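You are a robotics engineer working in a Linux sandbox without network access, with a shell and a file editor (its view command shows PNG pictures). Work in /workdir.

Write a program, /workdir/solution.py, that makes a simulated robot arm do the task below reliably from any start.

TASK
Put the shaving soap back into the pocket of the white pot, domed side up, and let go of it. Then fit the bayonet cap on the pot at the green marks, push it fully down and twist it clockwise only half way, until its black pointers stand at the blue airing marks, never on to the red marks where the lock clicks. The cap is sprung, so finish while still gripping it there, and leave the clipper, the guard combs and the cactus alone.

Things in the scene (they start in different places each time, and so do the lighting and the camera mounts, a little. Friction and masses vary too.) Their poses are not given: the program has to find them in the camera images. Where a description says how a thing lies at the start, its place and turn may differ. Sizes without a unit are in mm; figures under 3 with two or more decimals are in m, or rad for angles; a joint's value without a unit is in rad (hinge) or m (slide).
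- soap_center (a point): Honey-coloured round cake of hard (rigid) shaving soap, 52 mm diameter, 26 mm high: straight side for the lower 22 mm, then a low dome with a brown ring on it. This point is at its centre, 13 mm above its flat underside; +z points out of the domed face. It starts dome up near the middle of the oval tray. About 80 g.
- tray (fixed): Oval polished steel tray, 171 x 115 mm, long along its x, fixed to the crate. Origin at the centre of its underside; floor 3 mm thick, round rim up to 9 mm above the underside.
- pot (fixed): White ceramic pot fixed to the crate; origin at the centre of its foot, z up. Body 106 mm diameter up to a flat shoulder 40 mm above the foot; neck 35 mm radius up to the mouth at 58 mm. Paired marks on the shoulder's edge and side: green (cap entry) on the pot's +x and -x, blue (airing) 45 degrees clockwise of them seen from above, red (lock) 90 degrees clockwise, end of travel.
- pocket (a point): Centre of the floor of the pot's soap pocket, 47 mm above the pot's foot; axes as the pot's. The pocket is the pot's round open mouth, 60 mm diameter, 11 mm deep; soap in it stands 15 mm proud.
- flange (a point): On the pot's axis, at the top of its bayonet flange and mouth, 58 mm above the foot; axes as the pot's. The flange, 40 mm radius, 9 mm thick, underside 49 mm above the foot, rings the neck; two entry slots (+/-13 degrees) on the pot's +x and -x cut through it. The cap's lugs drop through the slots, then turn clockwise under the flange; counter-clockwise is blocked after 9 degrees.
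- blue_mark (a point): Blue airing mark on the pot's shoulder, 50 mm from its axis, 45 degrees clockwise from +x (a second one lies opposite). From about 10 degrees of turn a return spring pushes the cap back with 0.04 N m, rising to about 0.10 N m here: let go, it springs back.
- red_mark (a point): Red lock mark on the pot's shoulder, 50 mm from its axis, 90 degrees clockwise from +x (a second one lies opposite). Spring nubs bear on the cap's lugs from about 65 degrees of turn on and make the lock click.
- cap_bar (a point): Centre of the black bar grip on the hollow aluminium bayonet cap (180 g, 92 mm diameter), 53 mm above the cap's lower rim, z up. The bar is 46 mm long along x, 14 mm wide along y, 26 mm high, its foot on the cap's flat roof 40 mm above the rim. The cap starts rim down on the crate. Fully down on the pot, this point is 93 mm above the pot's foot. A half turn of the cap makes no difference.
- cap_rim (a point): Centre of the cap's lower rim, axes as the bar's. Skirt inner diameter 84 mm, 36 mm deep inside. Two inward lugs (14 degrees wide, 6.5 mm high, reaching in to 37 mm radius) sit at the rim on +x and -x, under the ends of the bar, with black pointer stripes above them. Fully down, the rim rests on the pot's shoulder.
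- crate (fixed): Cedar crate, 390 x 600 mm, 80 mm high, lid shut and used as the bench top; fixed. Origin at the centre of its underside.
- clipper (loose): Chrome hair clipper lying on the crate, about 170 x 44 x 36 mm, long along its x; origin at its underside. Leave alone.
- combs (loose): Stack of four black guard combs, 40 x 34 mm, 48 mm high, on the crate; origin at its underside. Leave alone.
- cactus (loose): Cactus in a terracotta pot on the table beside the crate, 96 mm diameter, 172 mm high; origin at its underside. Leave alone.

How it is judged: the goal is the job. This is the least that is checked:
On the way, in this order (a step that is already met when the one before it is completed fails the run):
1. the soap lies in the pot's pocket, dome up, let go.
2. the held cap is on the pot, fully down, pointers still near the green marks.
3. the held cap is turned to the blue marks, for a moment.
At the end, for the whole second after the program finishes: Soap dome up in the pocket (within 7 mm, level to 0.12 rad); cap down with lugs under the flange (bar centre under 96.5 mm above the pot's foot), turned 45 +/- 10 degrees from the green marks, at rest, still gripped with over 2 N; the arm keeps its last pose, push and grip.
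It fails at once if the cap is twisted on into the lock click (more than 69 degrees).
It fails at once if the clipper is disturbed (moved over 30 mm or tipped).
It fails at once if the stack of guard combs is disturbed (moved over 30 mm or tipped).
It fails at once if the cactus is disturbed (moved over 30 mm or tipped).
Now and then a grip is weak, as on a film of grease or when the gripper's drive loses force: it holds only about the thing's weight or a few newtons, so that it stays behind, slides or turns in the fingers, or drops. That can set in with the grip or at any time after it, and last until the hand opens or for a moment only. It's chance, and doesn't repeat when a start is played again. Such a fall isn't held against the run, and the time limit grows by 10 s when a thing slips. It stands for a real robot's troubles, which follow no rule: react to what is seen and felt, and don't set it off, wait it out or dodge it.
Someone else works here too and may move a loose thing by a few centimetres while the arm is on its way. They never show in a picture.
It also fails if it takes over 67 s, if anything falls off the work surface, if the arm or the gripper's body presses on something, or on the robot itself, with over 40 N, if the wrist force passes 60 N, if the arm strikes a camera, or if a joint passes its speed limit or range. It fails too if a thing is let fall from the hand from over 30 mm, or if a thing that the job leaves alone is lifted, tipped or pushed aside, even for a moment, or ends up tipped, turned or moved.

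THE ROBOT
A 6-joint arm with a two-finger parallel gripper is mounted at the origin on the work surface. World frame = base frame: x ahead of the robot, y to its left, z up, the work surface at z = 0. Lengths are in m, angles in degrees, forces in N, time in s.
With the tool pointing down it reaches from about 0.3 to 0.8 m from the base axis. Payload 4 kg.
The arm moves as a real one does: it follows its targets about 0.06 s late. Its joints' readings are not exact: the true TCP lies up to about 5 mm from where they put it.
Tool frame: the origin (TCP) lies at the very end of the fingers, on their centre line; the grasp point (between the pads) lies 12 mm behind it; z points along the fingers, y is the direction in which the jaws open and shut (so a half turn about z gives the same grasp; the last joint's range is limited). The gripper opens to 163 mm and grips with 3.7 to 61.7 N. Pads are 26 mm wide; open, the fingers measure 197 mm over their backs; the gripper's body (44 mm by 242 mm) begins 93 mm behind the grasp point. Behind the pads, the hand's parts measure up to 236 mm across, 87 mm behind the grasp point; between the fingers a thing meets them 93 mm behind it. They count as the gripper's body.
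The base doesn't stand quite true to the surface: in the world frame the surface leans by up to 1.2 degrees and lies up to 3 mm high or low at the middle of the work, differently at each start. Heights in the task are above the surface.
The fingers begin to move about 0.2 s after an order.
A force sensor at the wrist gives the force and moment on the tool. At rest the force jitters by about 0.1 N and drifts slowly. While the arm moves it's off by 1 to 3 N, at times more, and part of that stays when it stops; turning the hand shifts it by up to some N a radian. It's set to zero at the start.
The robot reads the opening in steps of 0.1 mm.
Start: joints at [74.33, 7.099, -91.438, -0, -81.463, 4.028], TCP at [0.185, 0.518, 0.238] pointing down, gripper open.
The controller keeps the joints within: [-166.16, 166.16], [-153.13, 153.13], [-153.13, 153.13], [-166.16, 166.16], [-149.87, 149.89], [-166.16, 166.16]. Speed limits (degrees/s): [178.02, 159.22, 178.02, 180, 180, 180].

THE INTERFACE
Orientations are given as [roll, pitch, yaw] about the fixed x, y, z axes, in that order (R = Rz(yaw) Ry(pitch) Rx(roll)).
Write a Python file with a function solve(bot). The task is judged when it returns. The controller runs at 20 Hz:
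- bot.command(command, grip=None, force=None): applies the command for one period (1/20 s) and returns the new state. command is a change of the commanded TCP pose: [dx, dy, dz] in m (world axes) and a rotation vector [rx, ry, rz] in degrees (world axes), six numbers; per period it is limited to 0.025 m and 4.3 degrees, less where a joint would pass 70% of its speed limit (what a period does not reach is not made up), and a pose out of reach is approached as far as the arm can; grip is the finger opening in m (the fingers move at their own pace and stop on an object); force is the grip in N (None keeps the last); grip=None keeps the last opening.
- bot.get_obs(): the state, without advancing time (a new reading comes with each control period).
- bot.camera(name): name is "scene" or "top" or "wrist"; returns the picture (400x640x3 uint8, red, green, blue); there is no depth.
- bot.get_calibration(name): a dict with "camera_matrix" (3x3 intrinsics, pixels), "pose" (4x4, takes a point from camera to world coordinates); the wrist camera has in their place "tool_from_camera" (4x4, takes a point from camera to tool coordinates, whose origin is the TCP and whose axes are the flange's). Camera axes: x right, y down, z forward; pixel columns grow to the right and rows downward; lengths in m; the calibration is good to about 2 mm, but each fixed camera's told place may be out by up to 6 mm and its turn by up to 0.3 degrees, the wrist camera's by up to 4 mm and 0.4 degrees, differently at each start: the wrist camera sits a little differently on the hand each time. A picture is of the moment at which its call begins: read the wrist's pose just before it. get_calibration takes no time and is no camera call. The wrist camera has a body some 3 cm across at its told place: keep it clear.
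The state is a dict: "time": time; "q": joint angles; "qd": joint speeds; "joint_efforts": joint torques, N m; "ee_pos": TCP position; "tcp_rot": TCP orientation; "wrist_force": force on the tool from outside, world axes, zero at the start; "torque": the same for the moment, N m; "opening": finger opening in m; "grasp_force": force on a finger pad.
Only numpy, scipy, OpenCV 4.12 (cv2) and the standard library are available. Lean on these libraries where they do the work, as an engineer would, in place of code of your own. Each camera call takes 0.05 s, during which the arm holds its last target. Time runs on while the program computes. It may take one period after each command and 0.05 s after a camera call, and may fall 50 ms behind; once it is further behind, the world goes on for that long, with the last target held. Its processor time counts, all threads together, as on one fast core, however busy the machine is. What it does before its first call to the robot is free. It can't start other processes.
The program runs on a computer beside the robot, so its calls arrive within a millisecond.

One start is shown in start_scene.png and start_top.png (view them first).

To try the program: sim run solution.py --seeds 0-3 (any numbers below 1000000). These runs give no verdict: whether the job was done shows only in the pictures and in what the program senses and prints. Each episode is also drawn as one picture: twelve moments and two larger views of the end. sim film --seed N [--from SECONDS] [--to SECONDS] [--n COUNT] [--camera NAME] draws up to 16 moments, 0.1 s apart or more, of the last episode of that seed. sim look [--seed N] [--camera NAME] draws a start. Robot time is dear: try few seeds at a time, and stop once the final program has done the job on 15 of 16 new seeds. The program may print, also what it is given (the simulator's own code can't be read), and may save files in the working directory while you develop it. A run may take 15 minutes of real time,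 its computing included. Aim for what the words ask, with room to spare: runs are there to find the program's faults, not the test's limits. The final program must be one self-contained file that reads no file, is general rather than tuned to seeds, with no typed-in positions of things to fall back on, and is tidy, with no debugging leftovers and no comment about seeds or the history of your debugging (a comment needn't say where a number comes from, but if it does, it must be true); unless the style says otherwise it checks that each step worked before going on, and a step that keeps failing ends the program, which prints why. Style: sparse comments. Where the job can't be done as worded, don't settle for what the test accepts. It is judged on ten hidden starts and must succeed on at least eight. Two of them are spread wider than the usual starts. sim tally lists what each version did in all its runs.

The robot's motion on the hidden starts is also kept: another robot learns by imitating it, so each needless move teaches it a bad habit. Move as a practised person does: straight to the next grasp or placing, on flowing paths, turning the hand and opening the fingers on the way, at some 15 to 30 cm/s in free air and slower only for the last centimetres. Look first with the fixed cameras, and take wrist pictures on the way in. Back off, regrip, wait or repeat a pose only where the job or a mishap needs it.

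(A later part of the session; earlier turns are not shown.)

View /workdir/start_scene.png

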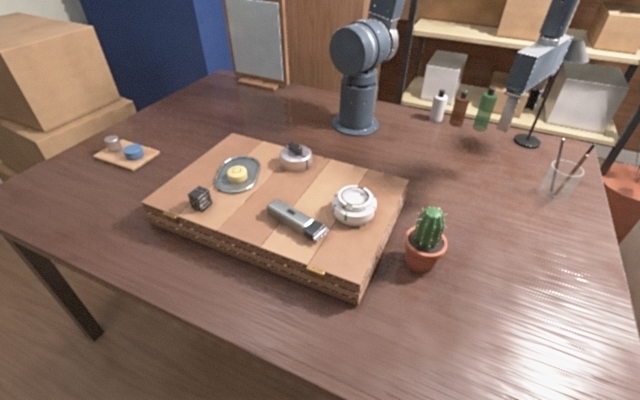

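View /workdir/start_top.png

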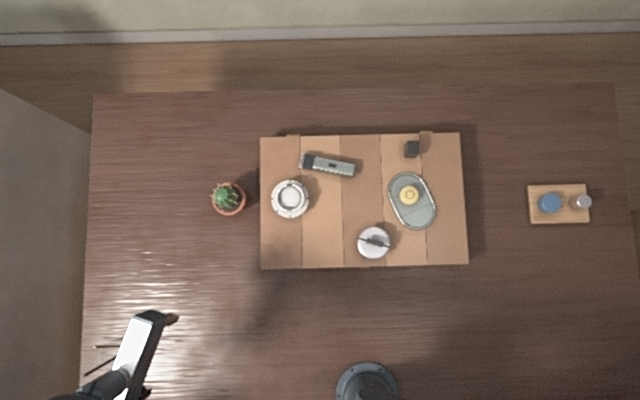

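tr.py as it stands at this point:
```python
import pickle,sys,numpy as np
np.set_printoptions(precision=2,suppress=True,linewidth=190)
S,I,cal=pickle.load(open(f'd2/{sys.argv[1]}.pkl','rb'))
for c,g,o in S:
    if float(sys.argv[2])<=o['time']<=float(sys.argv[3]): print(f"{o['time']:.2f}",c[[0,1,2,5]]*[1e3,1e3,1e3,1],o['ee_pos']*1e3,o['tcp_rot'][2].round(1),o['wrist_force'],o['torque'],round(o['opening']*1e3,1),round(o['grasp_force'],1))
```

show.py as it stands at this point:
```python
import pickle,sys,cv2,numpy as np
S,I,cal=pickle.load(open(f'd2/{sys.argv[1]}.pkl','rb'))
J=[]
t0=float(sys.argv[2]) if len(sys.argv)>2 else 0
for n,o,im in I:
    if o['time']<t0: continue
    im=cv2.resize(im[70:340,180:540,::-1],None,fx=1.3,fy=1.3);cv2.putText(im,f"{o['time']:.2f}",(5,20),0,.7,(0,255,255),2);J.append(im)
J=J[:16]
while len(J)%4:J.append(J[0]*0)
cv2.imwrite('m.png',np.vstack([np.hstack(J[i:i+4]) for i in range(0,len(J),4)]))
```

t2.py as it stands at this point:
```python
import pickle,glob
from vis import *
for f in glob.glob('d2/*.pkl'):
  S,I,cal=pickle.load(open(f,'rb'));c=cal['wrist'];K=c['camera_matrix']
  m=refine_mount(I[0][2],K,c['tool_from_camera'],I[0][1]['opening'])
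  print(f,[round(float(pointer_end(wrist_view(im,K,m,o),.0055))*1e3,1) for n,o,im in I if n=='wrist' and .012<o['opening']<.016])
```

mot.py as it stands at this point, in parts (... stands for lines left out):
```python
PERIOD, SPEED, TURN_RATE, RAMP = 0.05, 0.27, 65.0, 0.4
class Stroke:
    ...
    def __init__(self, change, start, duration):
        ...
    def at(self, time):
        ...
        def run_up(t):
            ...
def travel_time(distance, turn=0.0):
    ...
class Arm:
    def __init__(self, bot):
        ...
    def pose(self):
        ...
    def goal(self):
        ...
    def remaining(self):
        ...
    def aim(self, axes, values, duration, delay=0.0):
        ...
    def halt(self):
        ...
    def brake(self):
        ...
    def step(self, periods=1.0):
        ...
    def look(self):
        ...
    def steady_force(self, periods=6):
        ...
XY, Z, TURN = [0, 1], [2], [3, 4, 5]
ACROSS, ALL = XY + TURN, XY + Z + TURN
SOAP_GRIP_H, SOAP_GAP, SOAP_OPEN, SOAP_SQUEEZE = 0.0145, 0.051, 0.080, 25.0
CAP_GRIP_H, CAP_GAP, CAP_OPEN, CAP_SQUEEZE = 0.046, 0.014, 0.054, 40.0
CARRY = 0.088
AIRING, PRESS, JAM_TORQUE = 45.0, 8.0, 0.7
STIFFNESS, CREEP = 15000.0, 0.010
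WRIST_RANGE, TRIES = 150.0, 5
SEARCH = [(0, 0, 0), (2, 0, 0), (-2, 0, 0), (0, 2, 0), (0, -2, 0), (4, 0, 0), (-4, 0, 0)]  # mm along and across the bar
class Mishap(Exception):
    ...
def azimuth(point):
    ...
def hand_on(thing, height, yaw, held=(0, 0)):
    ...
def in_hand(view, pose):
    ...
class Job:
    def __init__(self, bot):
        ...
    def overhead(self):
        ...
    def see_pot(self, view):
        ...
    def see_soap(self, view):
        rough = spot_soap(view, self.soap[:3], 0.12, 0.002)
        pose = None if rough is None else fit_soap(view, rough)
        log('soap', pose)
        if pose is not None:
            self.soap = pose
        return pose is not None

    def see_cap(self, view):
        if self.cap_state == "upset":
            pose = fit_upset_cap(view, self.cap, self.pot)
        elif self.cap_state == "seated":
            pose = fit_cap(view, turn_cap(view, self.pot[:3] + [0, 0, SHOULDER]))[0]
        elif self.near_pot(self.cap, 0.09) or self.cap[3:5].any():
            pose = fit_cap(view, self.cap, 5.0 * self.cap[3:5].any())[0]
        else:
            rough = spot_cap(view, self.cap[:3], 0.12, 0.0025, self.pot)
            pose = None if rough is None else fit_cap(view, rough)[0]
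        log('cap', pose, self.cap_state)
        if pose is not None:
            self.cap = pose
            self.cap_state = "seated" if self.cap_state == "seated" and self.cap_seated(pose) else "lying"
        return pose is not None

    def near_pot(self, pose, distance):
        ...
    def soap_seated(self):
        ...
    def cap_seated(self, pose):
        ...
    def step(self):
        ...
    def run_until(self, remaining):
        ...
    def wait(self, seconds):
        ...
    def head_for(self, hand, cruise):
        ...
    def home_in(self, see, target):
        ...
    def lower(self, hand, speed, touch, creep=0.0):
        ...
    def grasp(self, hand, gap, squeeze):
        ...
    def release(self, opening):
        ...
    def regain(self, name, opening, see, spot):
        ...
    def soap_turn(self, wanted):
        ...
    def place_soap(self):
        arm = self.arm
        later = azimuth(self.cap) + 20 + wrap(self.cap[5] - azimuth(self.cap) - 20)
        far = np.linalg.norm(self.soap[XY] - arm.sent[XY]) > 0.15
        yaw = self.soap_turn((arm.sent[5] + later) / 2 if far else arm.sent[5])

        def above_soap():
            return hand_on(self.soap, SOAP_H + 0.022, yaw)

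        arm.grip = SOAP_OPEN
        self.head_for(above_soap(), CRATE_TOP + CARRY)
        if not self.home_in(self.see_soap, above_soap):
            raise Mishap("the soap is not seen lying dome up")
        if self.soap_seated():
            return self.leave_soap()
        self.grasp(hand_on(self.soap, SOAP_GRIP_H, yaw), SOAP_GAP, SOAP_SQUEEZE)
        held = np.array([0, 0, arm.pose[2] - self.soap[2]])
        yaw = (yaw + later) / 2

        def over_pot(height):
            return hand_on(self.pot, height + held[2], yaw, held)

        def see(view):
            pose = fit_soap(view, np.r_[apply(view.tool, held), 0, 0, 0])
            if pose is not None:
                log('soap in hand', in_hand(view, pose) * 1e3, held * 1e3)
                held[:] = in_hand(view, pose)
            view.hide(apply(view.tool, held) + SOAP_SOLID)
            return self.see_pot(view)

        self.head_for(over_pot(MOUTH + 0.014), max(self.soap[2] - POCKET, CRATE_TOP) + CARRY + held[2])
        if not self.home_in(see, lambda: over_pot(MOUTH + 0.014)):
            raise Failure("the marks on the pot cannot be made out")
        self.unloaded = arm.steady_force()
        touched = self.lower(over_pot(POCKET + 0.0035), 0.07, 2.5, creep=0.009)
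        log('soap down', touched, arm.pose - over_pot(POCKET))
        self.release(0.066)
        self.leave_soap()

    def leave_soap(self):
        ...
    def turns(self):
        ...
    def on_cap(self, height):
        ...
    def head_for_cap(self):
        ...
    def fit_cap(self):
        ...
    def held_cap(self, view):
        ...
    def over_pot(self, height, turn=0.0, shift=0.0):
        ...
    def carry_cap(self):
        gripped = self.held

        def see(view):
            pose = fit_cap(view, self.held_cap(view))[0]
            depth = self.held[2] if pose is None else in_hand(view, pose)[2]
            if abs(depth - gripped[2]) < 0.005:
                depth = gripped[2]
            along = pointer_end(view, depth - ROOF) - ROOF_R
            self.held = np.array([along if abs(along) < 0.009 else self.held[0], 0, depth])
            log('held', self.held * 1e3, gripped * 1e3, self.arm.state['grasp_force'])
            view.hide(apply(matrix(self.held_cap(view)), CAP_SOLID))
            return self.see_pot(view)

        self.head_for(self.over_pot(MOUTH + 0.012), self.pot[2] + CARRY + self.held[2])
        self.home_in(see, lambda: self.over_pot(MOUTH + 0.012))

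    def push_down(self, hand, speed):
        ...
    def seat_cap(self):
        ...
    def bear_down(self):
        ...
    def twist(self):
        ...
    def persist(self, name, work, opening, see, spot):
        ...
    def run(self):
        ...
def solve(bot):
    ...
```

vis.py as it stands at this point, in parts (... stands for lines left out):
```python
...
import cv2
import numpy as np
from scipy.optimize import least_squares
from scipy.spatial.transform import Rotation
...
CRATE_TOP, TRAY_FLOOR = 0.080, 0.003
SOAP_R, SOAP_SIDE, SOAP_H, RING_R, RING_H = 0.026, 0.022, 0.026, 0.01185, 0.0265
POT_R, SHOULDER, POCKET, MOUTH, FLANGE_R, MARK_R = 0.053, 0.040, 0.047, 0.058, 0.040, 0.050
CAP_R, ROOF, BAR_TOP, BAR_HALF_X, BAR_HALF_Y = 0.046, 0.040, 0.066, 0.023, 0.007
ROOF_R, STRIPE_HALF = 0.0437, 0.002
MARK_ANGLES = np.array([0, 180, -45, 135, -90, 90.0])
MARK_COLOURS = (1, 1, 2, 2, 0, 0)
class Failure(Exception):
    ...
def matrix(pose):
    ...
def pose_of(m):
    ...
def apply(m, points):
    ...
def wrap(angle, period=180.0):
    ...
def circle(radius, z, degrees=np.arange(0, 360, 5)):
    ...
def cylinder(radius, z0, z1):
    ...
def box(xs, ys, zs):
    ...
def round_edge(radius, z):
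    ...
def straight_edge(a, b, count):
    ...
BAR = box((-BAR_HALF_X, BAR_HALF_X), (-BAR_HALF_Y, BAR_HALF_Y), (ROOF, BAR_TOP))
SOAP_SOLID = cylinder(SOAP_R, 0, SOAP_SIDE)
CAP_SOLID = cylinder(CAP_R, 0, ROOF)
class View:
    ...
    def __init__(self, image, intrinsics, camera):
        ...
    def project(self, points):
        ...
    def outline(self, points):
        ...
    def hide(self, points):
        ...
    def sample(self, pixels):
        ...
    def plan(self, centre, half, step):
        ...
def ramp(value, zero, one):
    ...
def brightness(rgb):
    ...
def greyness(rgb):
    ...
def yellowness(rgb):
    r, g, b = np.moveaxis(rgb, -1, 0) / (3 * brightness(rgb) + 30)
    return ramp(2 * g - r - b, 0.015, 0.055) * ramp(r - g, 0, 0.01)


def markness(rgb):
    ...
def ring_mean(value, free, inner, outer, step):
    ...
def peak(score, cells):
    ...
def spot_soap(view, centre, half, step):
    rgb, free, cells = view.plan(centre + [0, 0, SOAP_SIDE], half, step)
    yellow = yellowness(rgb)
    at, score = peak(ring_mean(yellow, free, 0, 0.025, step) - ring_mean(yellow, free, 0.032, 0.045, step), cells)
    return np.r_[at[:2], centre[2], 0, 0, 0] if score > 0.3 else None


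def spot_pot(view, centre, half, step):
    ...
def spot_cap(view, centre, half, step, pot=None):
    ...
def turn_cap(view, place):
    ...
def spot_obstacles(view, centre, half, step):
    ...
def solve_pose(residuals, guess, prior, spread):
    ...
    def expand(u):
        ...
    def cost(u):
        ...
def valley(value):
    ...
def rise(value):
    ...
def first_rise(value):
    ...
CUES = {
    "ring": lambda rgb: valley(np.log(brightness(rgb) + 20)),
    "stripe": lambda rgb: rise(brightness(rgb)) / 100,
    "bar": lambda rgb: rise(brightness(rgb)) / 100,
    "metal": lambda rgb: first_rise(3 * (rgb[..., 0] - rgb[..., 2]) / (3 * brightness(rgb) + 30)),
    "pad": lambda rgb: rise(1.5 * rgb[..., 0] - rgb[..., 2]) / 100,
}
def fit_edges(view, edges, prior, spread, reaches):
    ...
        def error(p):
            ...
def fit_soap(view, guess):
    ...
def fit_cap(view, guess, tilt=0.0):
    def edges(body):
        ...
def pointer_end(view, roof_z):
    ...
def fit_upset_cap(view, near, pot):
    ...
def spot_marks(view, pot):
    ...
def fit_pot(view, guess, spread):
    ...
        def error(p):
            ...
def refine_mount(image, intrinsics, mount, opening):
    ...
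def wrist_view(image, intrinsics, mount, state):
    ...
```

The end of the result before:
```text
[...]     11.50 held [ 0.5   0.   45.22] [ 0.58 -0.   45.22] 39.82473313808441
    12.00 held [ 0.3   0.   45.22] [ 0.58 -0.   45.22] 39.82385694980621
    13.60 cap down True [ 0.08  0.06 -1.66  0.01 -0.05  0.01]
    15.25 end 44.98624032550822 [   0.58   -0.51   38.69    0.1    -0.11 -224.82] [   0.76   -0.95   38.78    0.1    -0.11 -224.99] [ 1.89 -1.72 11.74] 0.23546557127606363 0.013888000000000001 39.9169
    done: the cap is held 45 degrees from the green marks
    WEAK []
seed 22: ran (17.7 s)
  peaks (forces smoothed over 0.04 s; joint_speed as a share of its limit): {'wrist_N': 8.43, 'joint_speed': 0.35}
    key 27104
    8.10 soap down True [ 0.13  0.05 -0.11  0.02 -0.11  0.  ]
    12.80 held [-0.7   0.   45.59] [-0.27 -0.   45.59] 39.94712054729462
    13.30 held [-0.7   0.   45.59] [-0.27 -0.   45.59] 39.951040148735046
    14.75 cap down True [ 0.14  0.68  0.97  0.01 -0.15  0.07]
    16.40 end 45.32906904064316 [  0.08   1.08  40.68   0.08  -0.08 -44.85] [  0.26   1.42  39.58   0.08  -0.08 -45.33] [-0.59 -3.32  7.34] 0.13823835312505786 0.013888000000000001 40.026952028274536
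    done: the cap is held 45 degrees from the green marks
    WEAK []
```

```bash
cd /workdir; python3 tr.py 52256 11.5 14.2 | awk '{print $1,$(NF-1),$NF}' | tr '\n' ';'; echo
python3 - <<'E'
m=open('mot.py').read()
m=m.replace('''        gripped = self.held

''','').replace('''            if abs(depth - gripped[2]) < 0.005:
                depth = gripped[2]
''','''            if abs(depth - self.held[2]) < 0.0045:
                depth = self.held[2]
''').replace("self.held * 1e3, gripped * 1e3,","self.held * 1e3,")
open('mot.py','w').write(m)
E
cat > inj.py <<'E'
import os,json
_plan=json.load(open('/workdir/plan.json'))
_J=[None];_ji=Job.__init__
def _init(s,b): _J[0]=s;_ji(s,b)
Job.__init__=_init
_cmd=Rec.command
def command(s,c,grip=None,force=None):
    j=_J[0];o=s.b.get_obs()
    if not hasattr(s,'todo'): s.todo=list(_plan);s.left=0;s.t0=None
    if getattr(j,'gap',None) is None: s.t0=None
    elif s.t0 is None: s.t0=o['time']
    if s.todo and s.t0 is not None and not s.left:
        what,kind,val=s.todo[0]
        if (j.gap>.03)==(what=='soap'):
            d=np.linalg.norm(o['ee_pos'][:2]-j.pot[:2])
            if (kind=='t' and o['time']-s.t0>=val) or (kind=='d' and d<val) or (kind=='twist' and j.cap_state=='seated' and j.fit-j.arm.sent[5]>val):
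                s.todo.pop(0);s.left=5;s.g=j.gap+.005;log('INJECT',what,kind,val,round(d*1e3))
    if s.left: s.left-=1;grip=s.g
    return _cmd(s,c,grip,force)
Rec.command=command
E
cat > go.sh <<'E'
echo "$2" > plan.json; cat vis.py mot.py dev_tail.py inj.py > devi.py; sim run devi.py --seeds $1 | grep -v -E "drawn|in hand| pot |closed|WEAK" | cut -c1-170
E
bash go.sh 23 '[["soap","t",0.0],["cap","t",0.0],["cap","twist",15]]';bash go.sh 24 '[["soap","t",0.7],["cap","t",0.7]]'
```

```text
11.50 32.6 0.0;11.55 23.1 0.0;11.60 13.8 37.6;11.65 13.8 40.0;11.70 13.8 40.0;11.75 13.8 40.0;11.80 13.8 40.0;11.85 13.8 40.0;11.90 13.8 40.0;11.95 13.8 40.0;12.00 13.8 40.0;12.05 13.8 40.0;12.10 13.8 40.0;12.15 13.8 40.0;12.20 13.8 40.0;12.25 13.8 40.0;12.30 13.8 40.0;12.35 13.8 40.0;12.40 13.8 40.0;12.45 13.8 40.0;12.50 13.8 40.0;12.55 13.8 40.0;12.60 13.8 40.0;12.65 13.8 40.0;12.70 13.8 40.0;12.75 13.8 40.0;12.80 13.8 40.0;12.85 13.8 40.0;12.90 13.8 40.0;12.95 13.8 40.0;13.00 13.8 40.0;13.05 13.8 40.0;13.10 13.8 40.0;13.15 13.8 40.0;13.20 13.8 40.0;13.25 13.8 40.0;13.30 13.8 40.0;13.35 13.8 40.0;13.40 13.8 40.0;13.45 13.8 40.0;13.50 13.8 40.0;13.55 13.8 40.0;13.60 13.8 40.0;13.65 13.8 40.0;13.70 13.8 40.0;13.75 13.8 40.0;13.80 13.8 40.0;13.85 13.8 40.0;13.90 13.8 40.0;13.95 13.8 40.0;14.00 13.8 40.0;14.05 13.8 40.0;14.10 13.8 40.0;14.20 13.8 40.0;
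seed 23: ran (27.0 s)
  peaks (forces smoothed over 0.04 s; joint_speed as a share of its limit): {'wrist_N': 20.15, 'joint_speed': 0.46}; upsets: ['cap was moved 27 mm at 2.2 s']
  printed:
    key 88160
    2.10 soap [572.63 176.83  83.46   0.     0.     0.  ]
    2.65 soap [573.08 176.44  83.59   0.     0.     0.  ]
    3.85 INJECT soap t 0.0 166
    soap: it slipped out of the fingers
    4.40 mishap
    5.60 soap [572.07 176.89  83.97   0.     0.     0.  ]
    5.90 soap [572.   176.86  83.56   0.     0.     0.  ]
    6.45 soap [572.47 176.87  83.67   0.     0.     0.  ]
    10.55 soap down True [ 0.32  0.22 -2.48  0.01 -0.1   0.02]
    11.20 soap [596.42  18.72 129.24   0.     0.     0.  ]
    11.90 cap [465.38 -37.66  82.82   0.     0.   157.8 ] lying
    12.40 cap [465.18 -37.87  82.7    0.     0.   158.39] lying
    13.65 INJECT cap t 0.0 144
    cap: it slipped out of the fingers
    14.20 mishap
    15.40 cap [464.39 -38.86  86.79   0.     0.   158.52] upset
    15.70 cap [464.67 -38.96  87.02   0.     0.   158.47] lying
    16.25 cap [463.59 -39.    82.67   0.     0.   158.38] lying
    18.50 held [-0.1   0.   45.28] 39.982168078422546
    19.05 held [-0.1   0.   45.28] 39.98249888420105
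    20.50 cap down True [ 0.31  0.13  0.46  0.02 -0.08  0.01]
    21.15 INJECT cap twist 15 0
    cap: the cap turns in the fingers
    21.45 mishap
    22.35 cap [596.94  17.56 120.63   0.     0.   150.51] seated
    25.70 end 45.384989777683415 [   0.88   -1.59   38.38    0.06   -0.03 -224.88] [   1.33   -1.67   39.69    0.06   -0.03 -225.38] [-3.6   4.4   7.84] 0.144042355372366
    done: the cap is held 45 degrees from the green marks
1 run
seed 24: ran (20.85 s)
  peaks (forces smoothed over 0.04 s; joint_speed as a share of its limit): {'wrist_N': 3.05, 'joint_speed': 0.22}; upsets: ['cap was moved 35 mm at 4.4 s']
  printed:
    key 53888
    1.65 soap [452.67 211.67  80.87   0.     0.     0.  ]
    2.20 soap [452.72 210.99  81.05   0.     0.     0.  ]
    4.15 INJECT soap t 0.7 140
    soap: it slipped out of the fingers
    4.70 mishap
    5.90 soap None
    10.60 soap None
    11.15 soap None
    11.35 soap None
    11.65 soap None
    12.05 soap None
    soap: the soap is not seen lying dome up
    12.05 mishap
    13.00 soap None
    13.10 soap None
    13.65 soap None
    13.85 soap None
    14.15 soap None
    14.55 soap None
    soap: the soap is not seen lying dome up
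    14.55 mishap
    15.50 soap None
    15.60 soap None
    16.15 soap None
    16.35 soap None
    16.65 soap None
    17.05 soap None
    soap: the soap is not seen lying dome up
    17.05 mishap
    18.00 soap None
    18.10 soap None
    18.65 soap None
    18.85 soap None
    19.15 soap None
    19.55 soap None
    soap: the soap is not seen lying dome up
    19.55 mishap
    stopped: the soap failed 5 times
1 run
```

```bash
cd /workdir; sim film --seed 24 --from 4.1 --to 5.6 --n 12 --camera scene; python3 show.py 53888 5; ls -t pics | head -1; cp pics/$(ls -t pics | head -1) f.png
```

View /workdir/m.png

View /workdir/f.png

```text
picture: /workdir/pics/part_0_24.png
part_0_24.png
```

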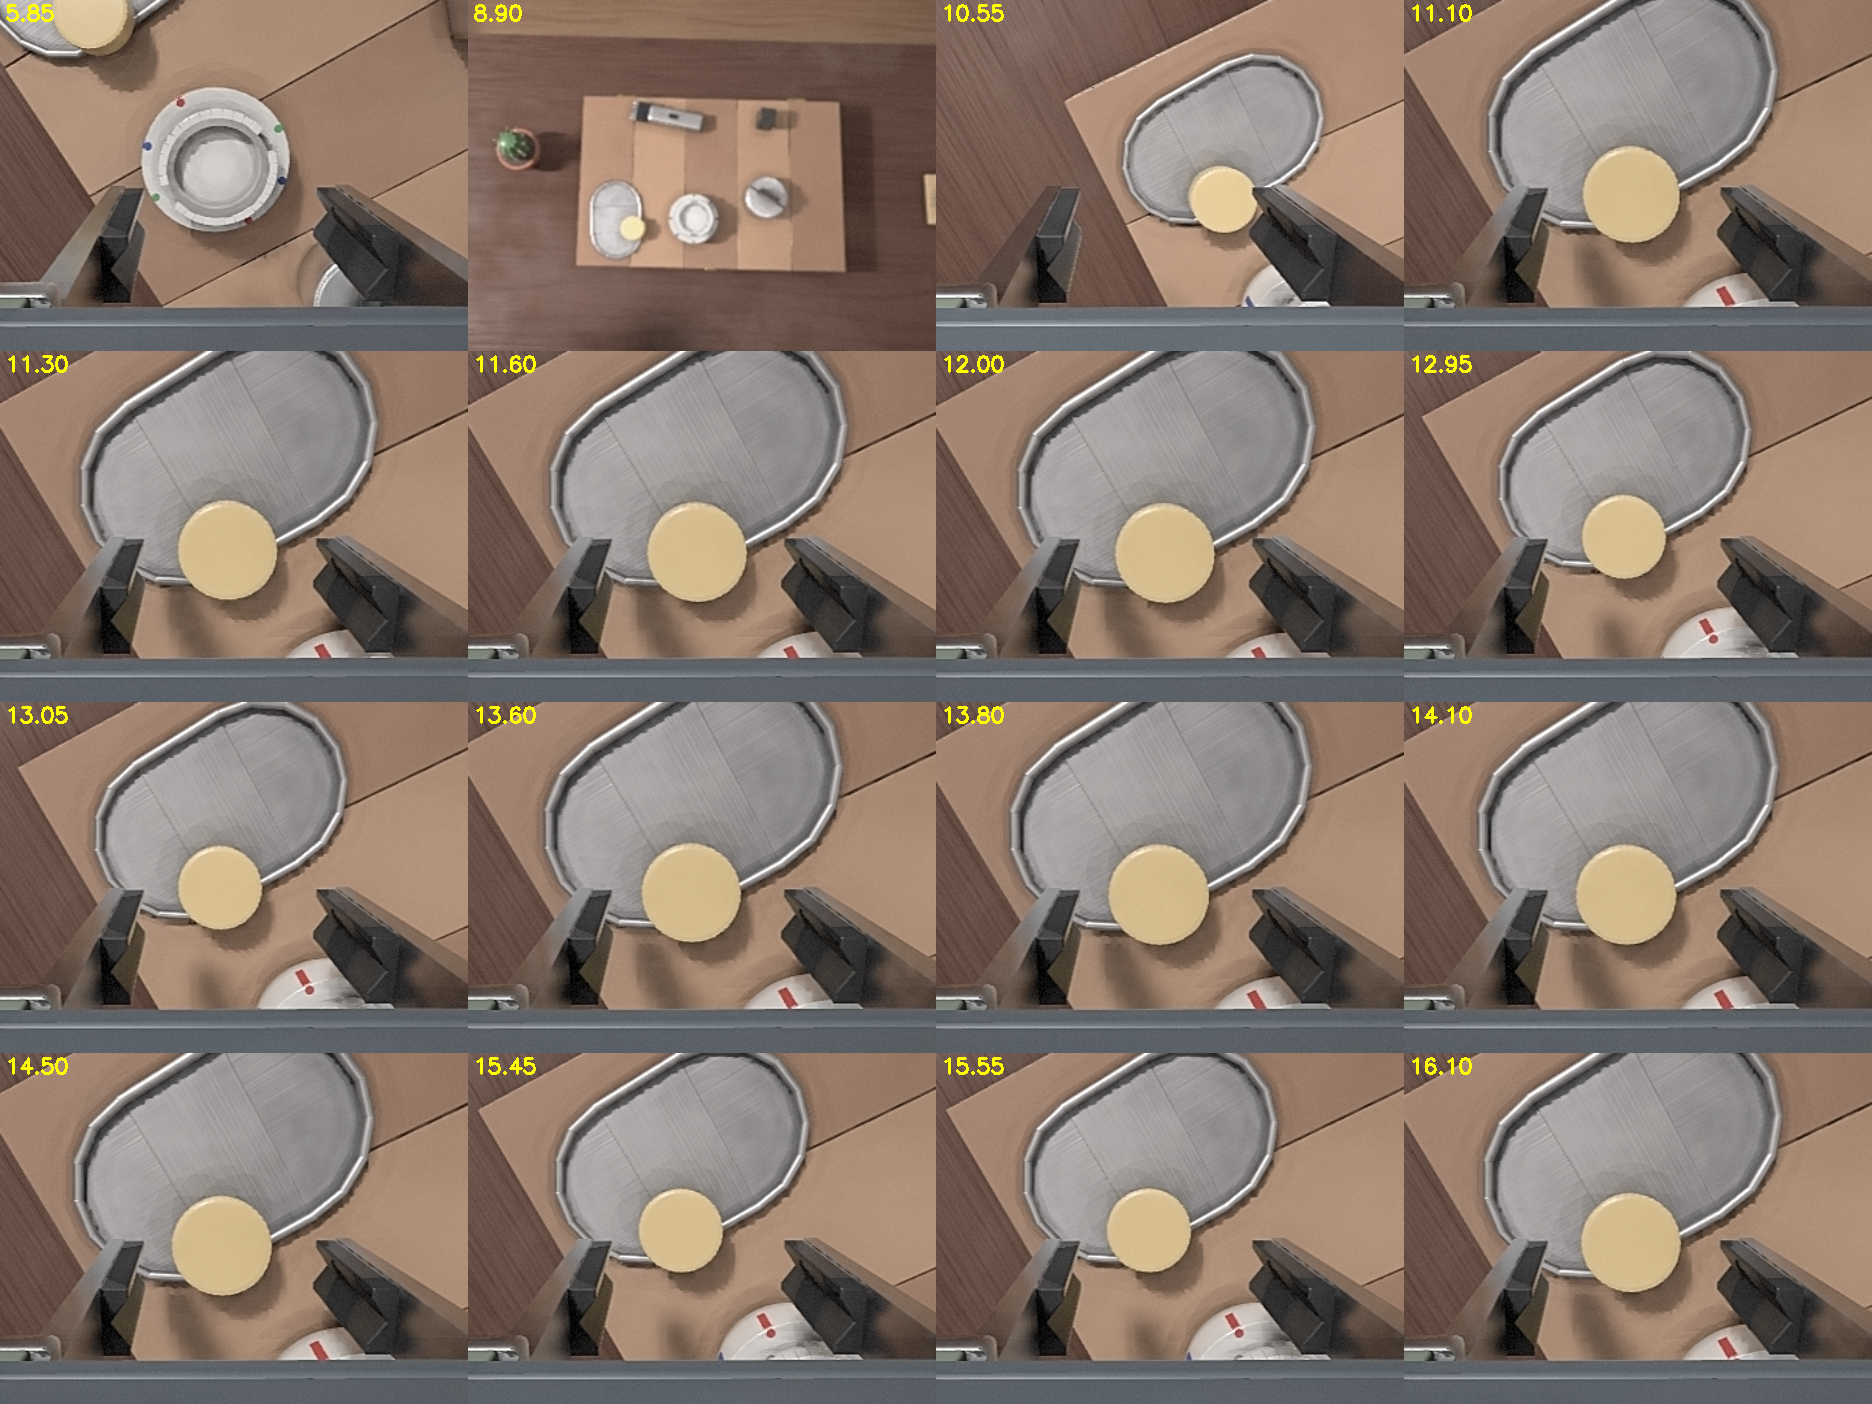

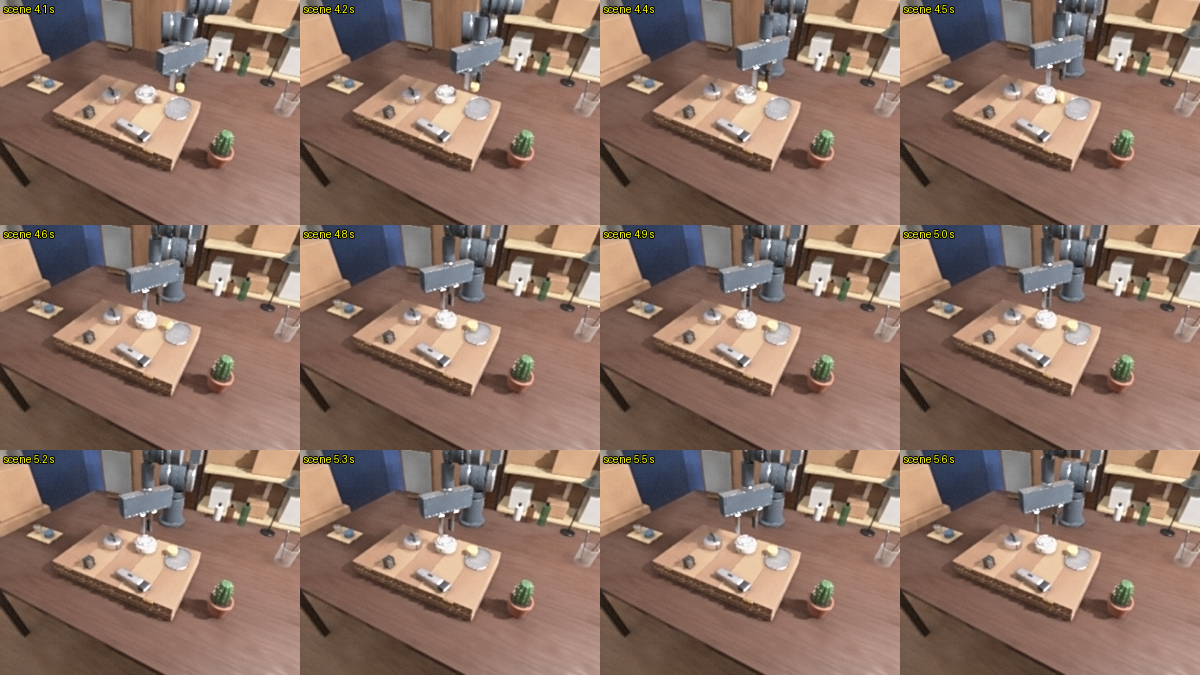

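```bash
cd /workdir; cat > t2.py <<'E'
import pickle,glob
from vis import *
S,I,cal=pickle.load(open('d2/53888.pkl','rb'));c=cal['wrist'];K=c['camera_matrix']
m=refine_mount(I[0][2],K,c['tool_from_camera'],I[0][1]['opening'])
n,o,im=[x for x in I if abs(x[1]['time']-5.85)<.01][0]
v=wrist_view(im,K,m,o)
print(o['ee_pos'],im[70,250],im[80,255],spot_soap(v,np.r_[o['ee_pos'][:2],.08],.2,.004))
rgb,free,cells=v.plan(np.r_[o['ee_pos'][:2],.1],.2,.004)
y=yellowness(v.rgb)
cv2.imwrite('m.png',np.hstack([im[:,:,::-1],np.dstack([y*255]*3).astype(np.uint8)]))
# yellow index inside the soap over all recordings
for f in glob.glob('d2/*.pkl'):
  S,I,cal=pickle.load(open(f,'rb'));out=[]
  for n,o,im in I:
    if n=='wrist' and .045<o['opening']<.052 and o['grasp_force']>5:
      p=im[205:262,335:390].reshape(-1,3).astype(float);r,g,b=(p/(p.sum(1,keepdims=True)+30)).T
      out.append((np.percentile(2*g-r-b,[20,60]).round(3).tolist(),np.median(r-g).round(3).item(),np.median(g-b).round(3).item()))
  p=I[2][2][100:200].reshape(-1,3).astype(float);r,g,b=(p/(p.sum(1,keepdims=True)+30)).T
  print(out[:1],'wood',np.percentile(2*g-r-b,[50,90]).round(3),np.percentile(g-b,[50,90]).round(3))
E
python3 t2.py
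```

View /workdir/m.png

```text
[0.47598889 0.04391221 0.2149394 ] [228 207 169] [221 198 159] None
[([0.028, 0.034], 0.046, 0.08)] wood [-0.024  0.032] [0.033 0.064]
[] wood [-0.043 -0.013] [0.036 0.048]
[([0.031, 0.041], 0.039, 0.079)] wood [-0.019  0.003] [0.041 0.05 ]
[([0.03, 0.04], 0.041, 0.08)] wood [-0.022 -0.004] [0.045 0.051]
[([0.036, 0.043], 0.041, 0.083)] wood [-0.01   0.002] [0.043 0.052]
[([0.032, 0.039], 0.039, 0.077)] wood [-0.02   0.004] [0.041 0.048]
[([0.029, 0.036], 0.043, 0.078)] wood [-0.023  0.007] [0.045 0.051]
[([0.035, 0.041], 0.04, 0.081)] wood [-0.015 -0.01 ] [0.047 0.052]
[([0.032, 0.039], 0.045, 0.083)] wood [-0.022 -0.009] [0.028 0.053]
[([0.026, 0.035], 0.045, 0.079)] wood [-0.025  0.   ] [0.039 0.05 ]
[([0.037, 0.042], 0.042, 0.084)] wood [-0.015  0.003] [0.041 0.051]
[([0.03, 0.037], 0.042, 0.079)] wood [-0.026 -0.014] [0.044 0.049]
[([0.029, 0.036], 0.042, 0.078)] wood [-0.024  0.   ] [0.038 0.048]
[([0.032, 0.039], 0.043, 0.082)] wood [-0.022 -0.011] [0.044 0.051]
[([0.028, 0.037], 0.044, 0.081)] wood [-0.022 -0.002] [0.045 0.051]
[([0.034, 0.039], 0.041, 0.079)] wood [-0.014  0.035] [0.044 0.07 ]
[([0.027, 0.034], 0.05, 0.083)] wood [-0.031 -0.   ] [0.035 0.053]
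[([0.033, 0.038], 0.041, 0.078)] wood [-0.025 -0.015] [0.043 0.049]
[([0.029, 0.037], 0.043, 0.079)] wood [-0.027 -0.015] [0.042 0.048]
[([0.029, 0.036], 0.048, 0.083)] wood [-0.02   0.003] [0.043 0.055]
[([0.028, 0.036], 0.042, 0.077)] wood [-0.019  0.011] [0.045 0.049]
[([0.028, 0.038], 0.043, 0.081)] wood [-0.023  0.013] [0.046 0.051]
[([0.028, 0.037], 0.044, 0.08)] wood [-0.028 -0.016] [0.043 0.049]
[([0.024, 0.031], 0.051, 0.081)] wood [-0.018  0.004] [0.047 0.054]
[([0.03, 0.036], 0.043, 0.078)] wood [-0.022 -0.01 ] [0.04  0.049]
```

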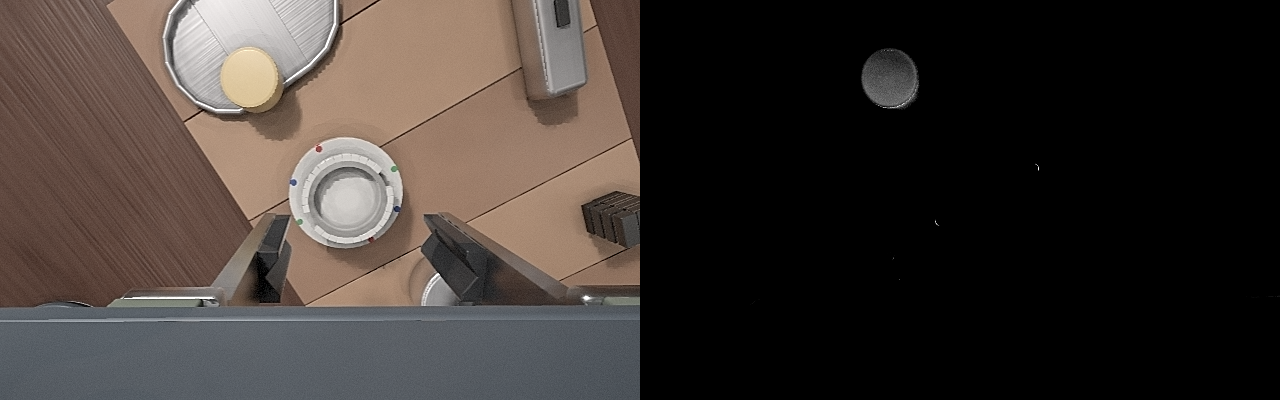

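```bash
cd /workdir; python3 - <<'E'
s=open('vis.py').read()
s=s.replace("    return ramp(2 * g - r - b, 0.015, 0.055) * ramp(r - g, 0, 0.01)","    return ramp((g - b) / np.maximum(r - b, 0.01), 0.48, 0.58) * ramp(r - b, 0.04, 0.07) * ramp(r - g, 0, 0.01)")
s=s.replace("if score > 0.3 else None","if score > 0.35 else None")
open('vis.py','w').write(s)
m=open('mot.py').read()
m=m.replace('''            raise Mishap("the soap is not seen lying dome up")
''','''            if spot_soap(arm.look(), self.soap[:3], 0.06, 0.002) is not None and self.soap_dropped:
                raise Failure("the soap has landed dome down or on its side, and this program cannot turn it over")
            raise Mishap("the soap is not seen lying dome up")
''').replace(" and self.soap_dropped","")
m=m.replace('''        if pose is not None:
            self.soap = pose
        return pose is not None
''','''        if rough is not None:
            self.soap = rough if pose is None else pose
        return pose is not None
''')
m=m.replace('''            if spot_soap(arm.look(), self.soap[:3], 0.06, 0.002) is not None:
                raise Failure("the soap has landed dome down or on its side, and this program cannot turn it over")
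            raise Mishap("the soap is not seen lying dome up")''','''            if spot_soap(arm.look(), self.soap[:3], 0.06, 0.002) is not None:
                raise Failure("the soap shows no ring: it lies dome down or on its side, and cannot be turned over")
            raise Mishap("the soap is not where it was seen")''')
open('mot.py','w').write(m)
E
cat > t2.py <<'E'
import pickle,glob,vis
from vis import *
sc=[];_p=vis.peak
def pk(s,c):
    a,b=_p(s,c);s2=s.copy();s2[np.linalg.norm(c-a,axis=-1)<.06]=0;sc.append((float(b),float(s2.max())));return a,b
vis.peak=pk
T=[pickle.load(open(f,'rb'))['top'] for f in glob.glob('d0/*.pkl')];W=[];C=[]
for f in glob.glob('d2/*.pkl'):
  S,I,cal=pickle.load(open(f,'rb'));T.append((I[1][2],cal['top']));c=cal['wrist'];K=c['camera_matrix']
  m=refine_mount(I[0][2],K,c['tool_from_camera'],I[0][1]['opening'])
  for n,o,im in I[2:4]:
    spot_soap(wrist_view(im,K,m,o),np.r_[o['ee_pos'][:2],.08],.16,.002);W.append(sc[-1])
  L=[x for x in I if x[0]=='wrist' and .049<x[1]['opening']<.055 and x[1]['grasp_force']<1]
  for n,o,im in L[-1:]:
    spot_cap(wrist_view(im,K,m,o),np.r_[o['ee_pos'][:2],.08],.12,.0025);C.append(sc[-1])
R=[]
for im,c in T:
  v=View(im,c['camera_matrix'],c['pose']);A=np.array([.55,0,.08]),.42,.004
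  p=spot_pot(v,*A);spot_soap(v,*A);spot_cap(v,*A,p);R.append(sc[-3:])
R=np.array(R);print('top pot/soap/cap min',R[...,0].min(0),'second max',R[...,1].max(0),'min gap',(R[...,0]-R[...,1]).min(0))
print('wrist soap',np.sort(np.array(W)[:,0])[:5],np.max(W,0));print('wrist cap',np.sort(np.array(C)[:,0])[:5],np.max(C,0))
E
python3 t2.py
```

```text
top pot/soap/cap min [0.93333137 0.93960029 1.40771937] second max [0.68800116 0.38625616 0.65051478] min gap [0.29743838 0.61164016 0.77411711]
wrist soap [0.98072577 0.98691452 0.99334979 0.99537438 0.99650717] [1.        0.1862634]
wrist cap [1.15396667 1.22483754 1.25074446 1.25163448 1.29887223] [1.52545619 0.89866674]
```

```bash
cd /workdir; sed -i 's/if score > 0.35 else None/if score > 0.45 else None/' vis.py; bash go.sh 25 '[["soap","t",0.7],["cap","t",0.7]]'; bash go.sh 26 '[["soap","d",0.03],["cap","d",0.07]]'; bash go.sh 27 '[["soap","d",0.008],["cap","d",0.02]]';
```

```text
seed 25: ran (9.7 s)
  peaks (forces smoothed over 0.04 s; joint_speed as a share of its limit): {'wrist_N': 2.96, 'joint_speed': 0.5}
  printed:
    key 81056
    2.25 soap [554.57  93.45  82.08   0.     0.     0.  ]
    2.80 soap [554.68  92.49  82.22   0.     0.     0.  ]
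    4.70 INJECT soap t 0.7 154
    soap: it slipped out of the fingers
    5.25 mishap
    6.45 soap None
    6.85 soap None
    7.40 soap None
    7.60 soap None
    7.90 soap None
    8.30 soap None
    stopped: the soap shows no ring: it lies dome down or on its side, and cannot be turned over
1 run
seed 26: ran (23.81 s, 0.06 s of it while the program computed)
  peaks (forces smoothed over 0.04 s; joint_speed as a share of its limit): {'wrist_N': 18.44, 'joint_speed': 0.3}
  printed:
    key 66688
    2.45 soap [584.76  46.9   75.15   0.     0.     0.  ]
    2.95 soap [582.54  49.87  77.94   0.     0.     0.  ]
    soap: it slipped out of the fingers
    4.50 mishap
    5.70 soap [579.06  49.72  79.59   0.     0.     0.  ]
    5.90 soap [578.63  49.69  79.2    0.     0.     0.  ]
    6.45 soap [579.32  49.59  78.88   0.     0.     0.  ]
    9.15 INJECT soap d 0.03 22
    soap: it slipped out of the fingers
    9.80 mishap
    11.00 soap [ 584.2  -189.81  124.16    0.      0.      0.  ]
    11.10 soap [ 584.18 -189.64  124.62    0.      0.      0.  ]
    11.60 soap [ 584.2  -189.72  123.88    0.      0.      0.  ]
    11.95 soap [ 584.16 -189.06  125.24    0.      0.      0.  ]
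    12.95 cap [428.97  75.73  85.1    0.     0.    69.81] lying
    13.50 cap [429.7   73.44  78.49   0.     0.    69.95] lying
    16.35 held [-0.7   0.   45.35] 39.99072790145874
    16.35 INJECT cap d 0.07 44
    16.85 held [-0.7   0.   45.35] 0.0
    cap: it slipped out of the fingers
    16.90 mishap
    18.16 cap [ 581.36 -190.56  119.49    0.      0.     19.  ] upset
    18.26 cap [ 581.61 -190.44  120.11    0.      0.     19.06] lying
    18.76 cap [ 580.87 -190.81  117.18    0.      0.     18.74] lying
    22.51 end 46.89665850628387 [  2.53  -2.06  39.68   0.08  -0.16 -45.03] [  4.33  -1.68  42.74   0.08  -0.16 -46.9 ] [-0.42  1.29  8.71] 0.17559758709105397 0.01388800
    done: the cap is held 47 degrees from the green marks
1 run
seed 27: ran (19.82 s, 0.12 s of it while the program computed)
  peaks (forces smoothed over 0.04 s; joint_speed as a share of its limit): {'wrist_N': 16.53, 'joint_speed': 0.3}; upsets: ['cap was moved 32 mm at 7.9 s']
  printed:
    key 95456
    1.85 soap [483.51 193.46  82.08   0.     0.     0.  ]
    2.35 soap [483.13 193.03  82.36   0.     0.     0.  ]
    5.00 INJECT soap d 0.008 6
    soap: it slipped out of the fingers
    5.60 mishap
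    6.80 soap [626.89  44.88 125.72   0.     0.     0.  ]
    6.90 soap [626.92  44.91 125.87   0.     0.     0.  ]
    7.40 soap [626.86  44.9  125.88   0.     0.     0.  ]
    7.75 soap [626.85  44.9  125.91   0.     0.     0.  ]
    8.80 cap [ 482.17 -216.75   79.35    0.      0.    158.83] lying
    9.30 cap [ 480.07 -217.34   74.26    0.      0.    158.95] lying
    12.15 held [-0.5   0.   45.99] 39.86974596977234
    12.30 INJECT cap d 0.02 20
    12.70 held [-0.5   0.   45.99] 0.0
    cap: it slipped out of the fingers
    12.85 mishap
    14.17 cap [621.    44.73 115.12   0.     0.   170.76] upset
    14.27 cap [621.4   44.79 115.97   0.     0.   170.69] lying
    14.82 cap [621.68  44.96 116.89   0.     0.   170.57] lying
    18.52 end 45.73499049287966 [  -0.41   -0.97   36.63    0.17   -0.11 -224.97] [   0.55   -0.66   38.76    0.17   -0.11 -225.73] [-2.33  1.18 11.1 ] 0.1567628055658515
    done: the cap is held 46 degrees from the green marks
1 run
```

```bash
cd /workdir; sim film --seed 25 --from 4.8 --to 6.3 --n 16 --camera wrist;  cp pics/$(ls -t pics | head -1) f.png; python3 show.py 81056 6
```

View /workdir/f.png

View /workdir/m.png

```text
picture: /workdir/pics/part_1_25.png
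```

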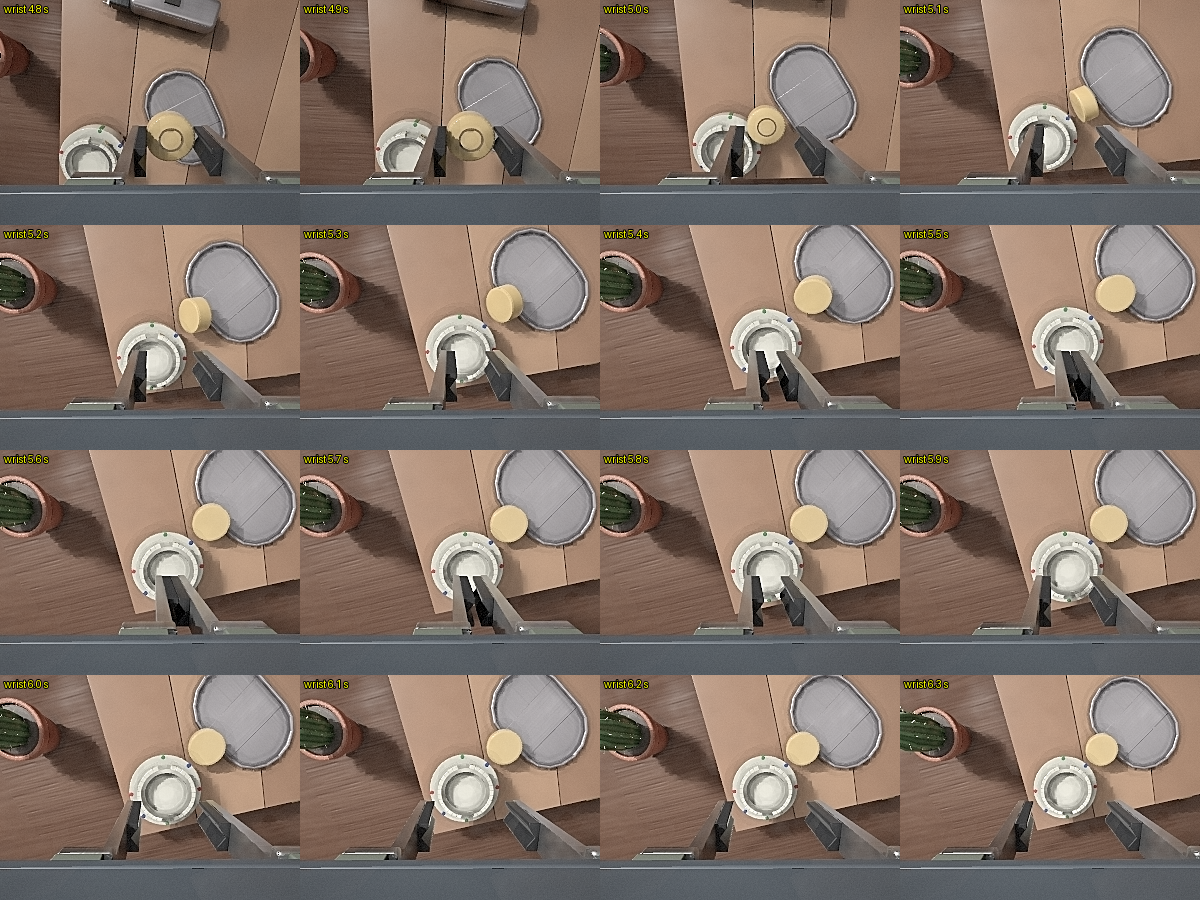

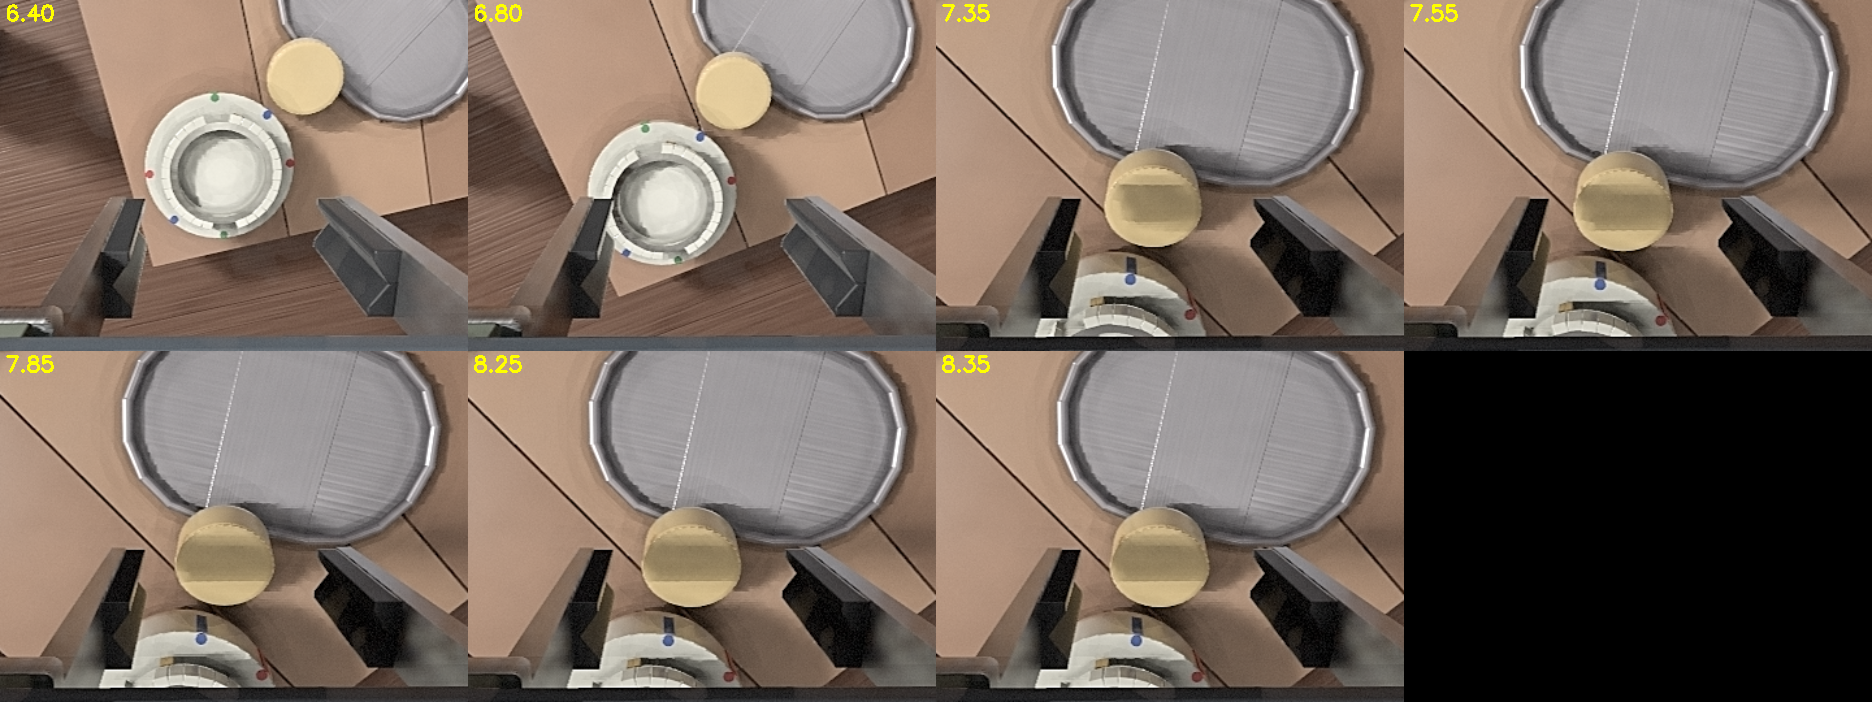

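```bash
cd /workdir; cat >> inj.py <<'E'
_sc=Job.seat_cap
def _seat(j):
    for p in _plan:
        if p[0]=='off': j.held=j.held+np.array(p[1:]+[0])*1e-3; j.arm.aim(XY,j.over_pot(0)[XY],.3); j.run_until(0); _plan.remove(p)
    _sc(j)
Job.seat_cap=_seat
E
bash go.sh 7 '[["soap","t",0.55],["cap","t",0.9]]'; bash go.sh 28 '[["cap","d",0.125]]'; bash go.sh 29 '[["cap","d",0.095]]'; bash go.sh 30 '[["off",3.2,0]]'
```

```text
seed 7: ran (27.15 s)
  peaks (forces smoothed over 0.04 s; joint_speed as a share of its limit): {'wrist_N': 13.22, 'joint_speed': 0.33}
  printed:
    key 88800
    2.85 soap [645.37 -28.66  79.31   0.     0.     0.  ]
    3.35 soap [645.23 -29.04  79.28   0.     0.     0.  ]
    5.15 INJECT soap t 0.55 255
    soap: it slipped out of the fingers
    5.70 mishap
    6.90 soap [608.47  75.86  78.38   0.     0.     0.  ]
    7.20 soap [608.37  75.45  77.31   0.     0.     0.  ]
    7.75 soap [608.35  75.65  78.43   0.     0.     0.  ]
    11.75 soap down True [ 0.19 -0.3  -2.29 -0.01 -0.05 -0.01]
    12.40 soap [551.39 213.37 126.94   0.     0.     0.  ]
    14.05 cap [ 461.06 -209.33   74.69    0.      0.     21.45] lying
    14.60 cap [ 460.1  -210.43   73.01    0.      0.     22.01] lying
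    16.75 INJECT cap t 0.9 376
    cap: it slipped out of the fingers
    17.30 mishap
    18.50 cap [513.67 -31.07  80.52   0.     0.     2.73] upset
    18.80 cap [513.67 -31.33  80.45   0.     0.     3.32] lying
    19.35 cap [512.6  -32.88  75.21   0.     0.     3.79] lying
    22.00 held [-0.1   0.   45.38] 39.74468171596527
    22.55 held [-0.1   0.   45.38] 39.746267795562744
    24.20 cap down True [ 0.    0.18 -2.15  0.01 -0.04  0.06]
    25.85 end 45.37279118728463 [  -0.24    0.09   37.93   -0.02   -0.02 -224.79] [   0.73    0.27   39.41   -0.02   -0.02 -225.37] [-4.42 -0.98 12.85] 0.1242246591273033
    done: the cap is held 45 degrees from the green marks
1 run
seed 28: ran (27.91 s, 0.16 s of it while the program computed)
  peaks (forces smoothed over 0.04 s; joint_speed as a share of its limit): {'wrist_N': 12.63, 'joint_speed': 0.59}
  printed:
    key 63392
    2.40 soap [500.29  -1.3   82.38   0.     0.     0.  ]
    2.95 soap [500.16  -2.94  81.84   0.     0.     0.  ]
    7.10 soap down True [-0.12 -0.37 -2.7  -0.01 -0.1   0.  ]
    7.75 soap [ 495.95 -170.52  125.79    0.      0.      0.  ]
    9.35 cap [595.72 227.99  88.32   0.     0.   127.69] lying
    9.85 cap [595.84 230.47  89.19   0.     0.   128.21] lying
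    13.35 INJECT cap d 0.125 122
    13.80 held [-8.1   0.   45.92] 0.0
    cap: it slipped out of the fingers
    13.90 mishap
    15.19 cap None upset
    15.99 cap None upset
    16.49 cap None upset
    16.69 cap None upset
    16.99 cap None upset
    17.39 cap None upset
    cap: the cap is not seen lying rim down
    17.39 mishap
    18.34 cap None upset
    18.69 cap None upset
    19.24 cap None upset
    19.44 cap None upset
    19.74 cap None upset
    20.14 cap None upset
    cap: the cap is not seen lying rim down
    20.14 mishap
    21.09 cap None upset
    21.54 cap None upset
    22.04 cap None upset
    22.24 cap None upset
    22.54 cap None upset
    22.94 cap None upset
    cap: the cap is not seen lying rim down
    22.94 mishap
    23.89 cap None upset
    25.11 cap [ 509.05 -163.41  123.96    0.      0.    148.55] upset
    25.71 cap None lying
    25.91 cap None lying
    26.21 cap None lying
    26.61 cap None lying
    cap: the cap is not seen lying rim down
    26.61 mishap
    stopped: the cap failed 5 times
1 run
seed 29: ran (17.4 s)
  peaks (forces smoothed over 0.04 s; joint_speed as a share of its limit): {'wrist_N': 11.7, 'joint_speed': 0.3}
  printed:
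    key 2080
    2.00 soap [524.28 162.46  79.58   0.     0.     0.  ]
    2.55 soap [522.39 164.01  80.99   0.     0.     0.  ]
    6.45 soap down True [ 0.15  0.4   0.17  0.   -0.12  0.  ]
    7.10 soap [453.81  -1.7  129.9    0.     0.     0.  ]
    7.85 cap [ 447.14 -181.68   91.57    0.      0.    167.72] lying
    8.35 cap [ 446.7  -180.26   85.59    0.      0.    167.  ] lying
    10.60 INJECT cap d 0.095 84
    10.75 held [-0.7   0.   45.92] 39.918009638786316
    11.25 held [-0.7   0.   45.92] 0.0
    cap: it slipped out of the fingers
    11.30 mishap
    12.50 cap [455.47  -1.04 121.98   0.     0.   162.45] upset
    12.60 cap [455.47  -0.89 122.46   0.     0.   162.42] lying
    13.10 cap [455.74  -0.71 122.24   0.     0.   161.9 ] lying
    16.10 end 45.401541746315274 [   3.04    0.51   40.58   -0.07   -0.13 -224.9 ] [   3.42    0.73   41.02   -0.07   -0.13 -225.4 ] [-8.3  -2.98  6.7 ] 0.244619735752545
    done: the cap is held 45 degrees from the green marks
1 run
seed 30: ran (17.6 s)
  peaks (forces smoothed over 0.04 s; joint_speed as a share of its limit): {'wrist_N': 11.17, 'joint_speed': 0.4}
  printed:
    key 68704
    2.85 soap [562.71 -93.62  78.96   0.     0.     0.  ]
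    3.35 soap [560.9  -91.69  80.53   0.     0.     0.  ]
    7.90 soap down True [-0.08  0.35 -1.87  0.03 -0.03 -0.03]
    8.55 soap [530.29 224.59 123.76   0.     0.     0.  ]
    9.15 cap None lying
    9.65 cap [443.29 112.44  73.06   0.     0.   133.56] lying
    12.00 held [-0.1   0.   45.43] 39.938989877700806
    12.55 held [-0.1   0.   45.43] 39.94328498840332
    14.65 cap down True [ 0.83  0.56 -3.61 -0.03 -0.04  0.11]
    16.30 end 46.46340711331783 [  0.98  -1.37  36.16   0.01  -0.04 -44.97] [ -0.22   0.91  40.84   0.01  -0.04 -46.46] [2.52 1.16 8.43] 0.20283442809171004 0.01388800000
    done: the cap is held 46 degrees from the green marks
1 run
```

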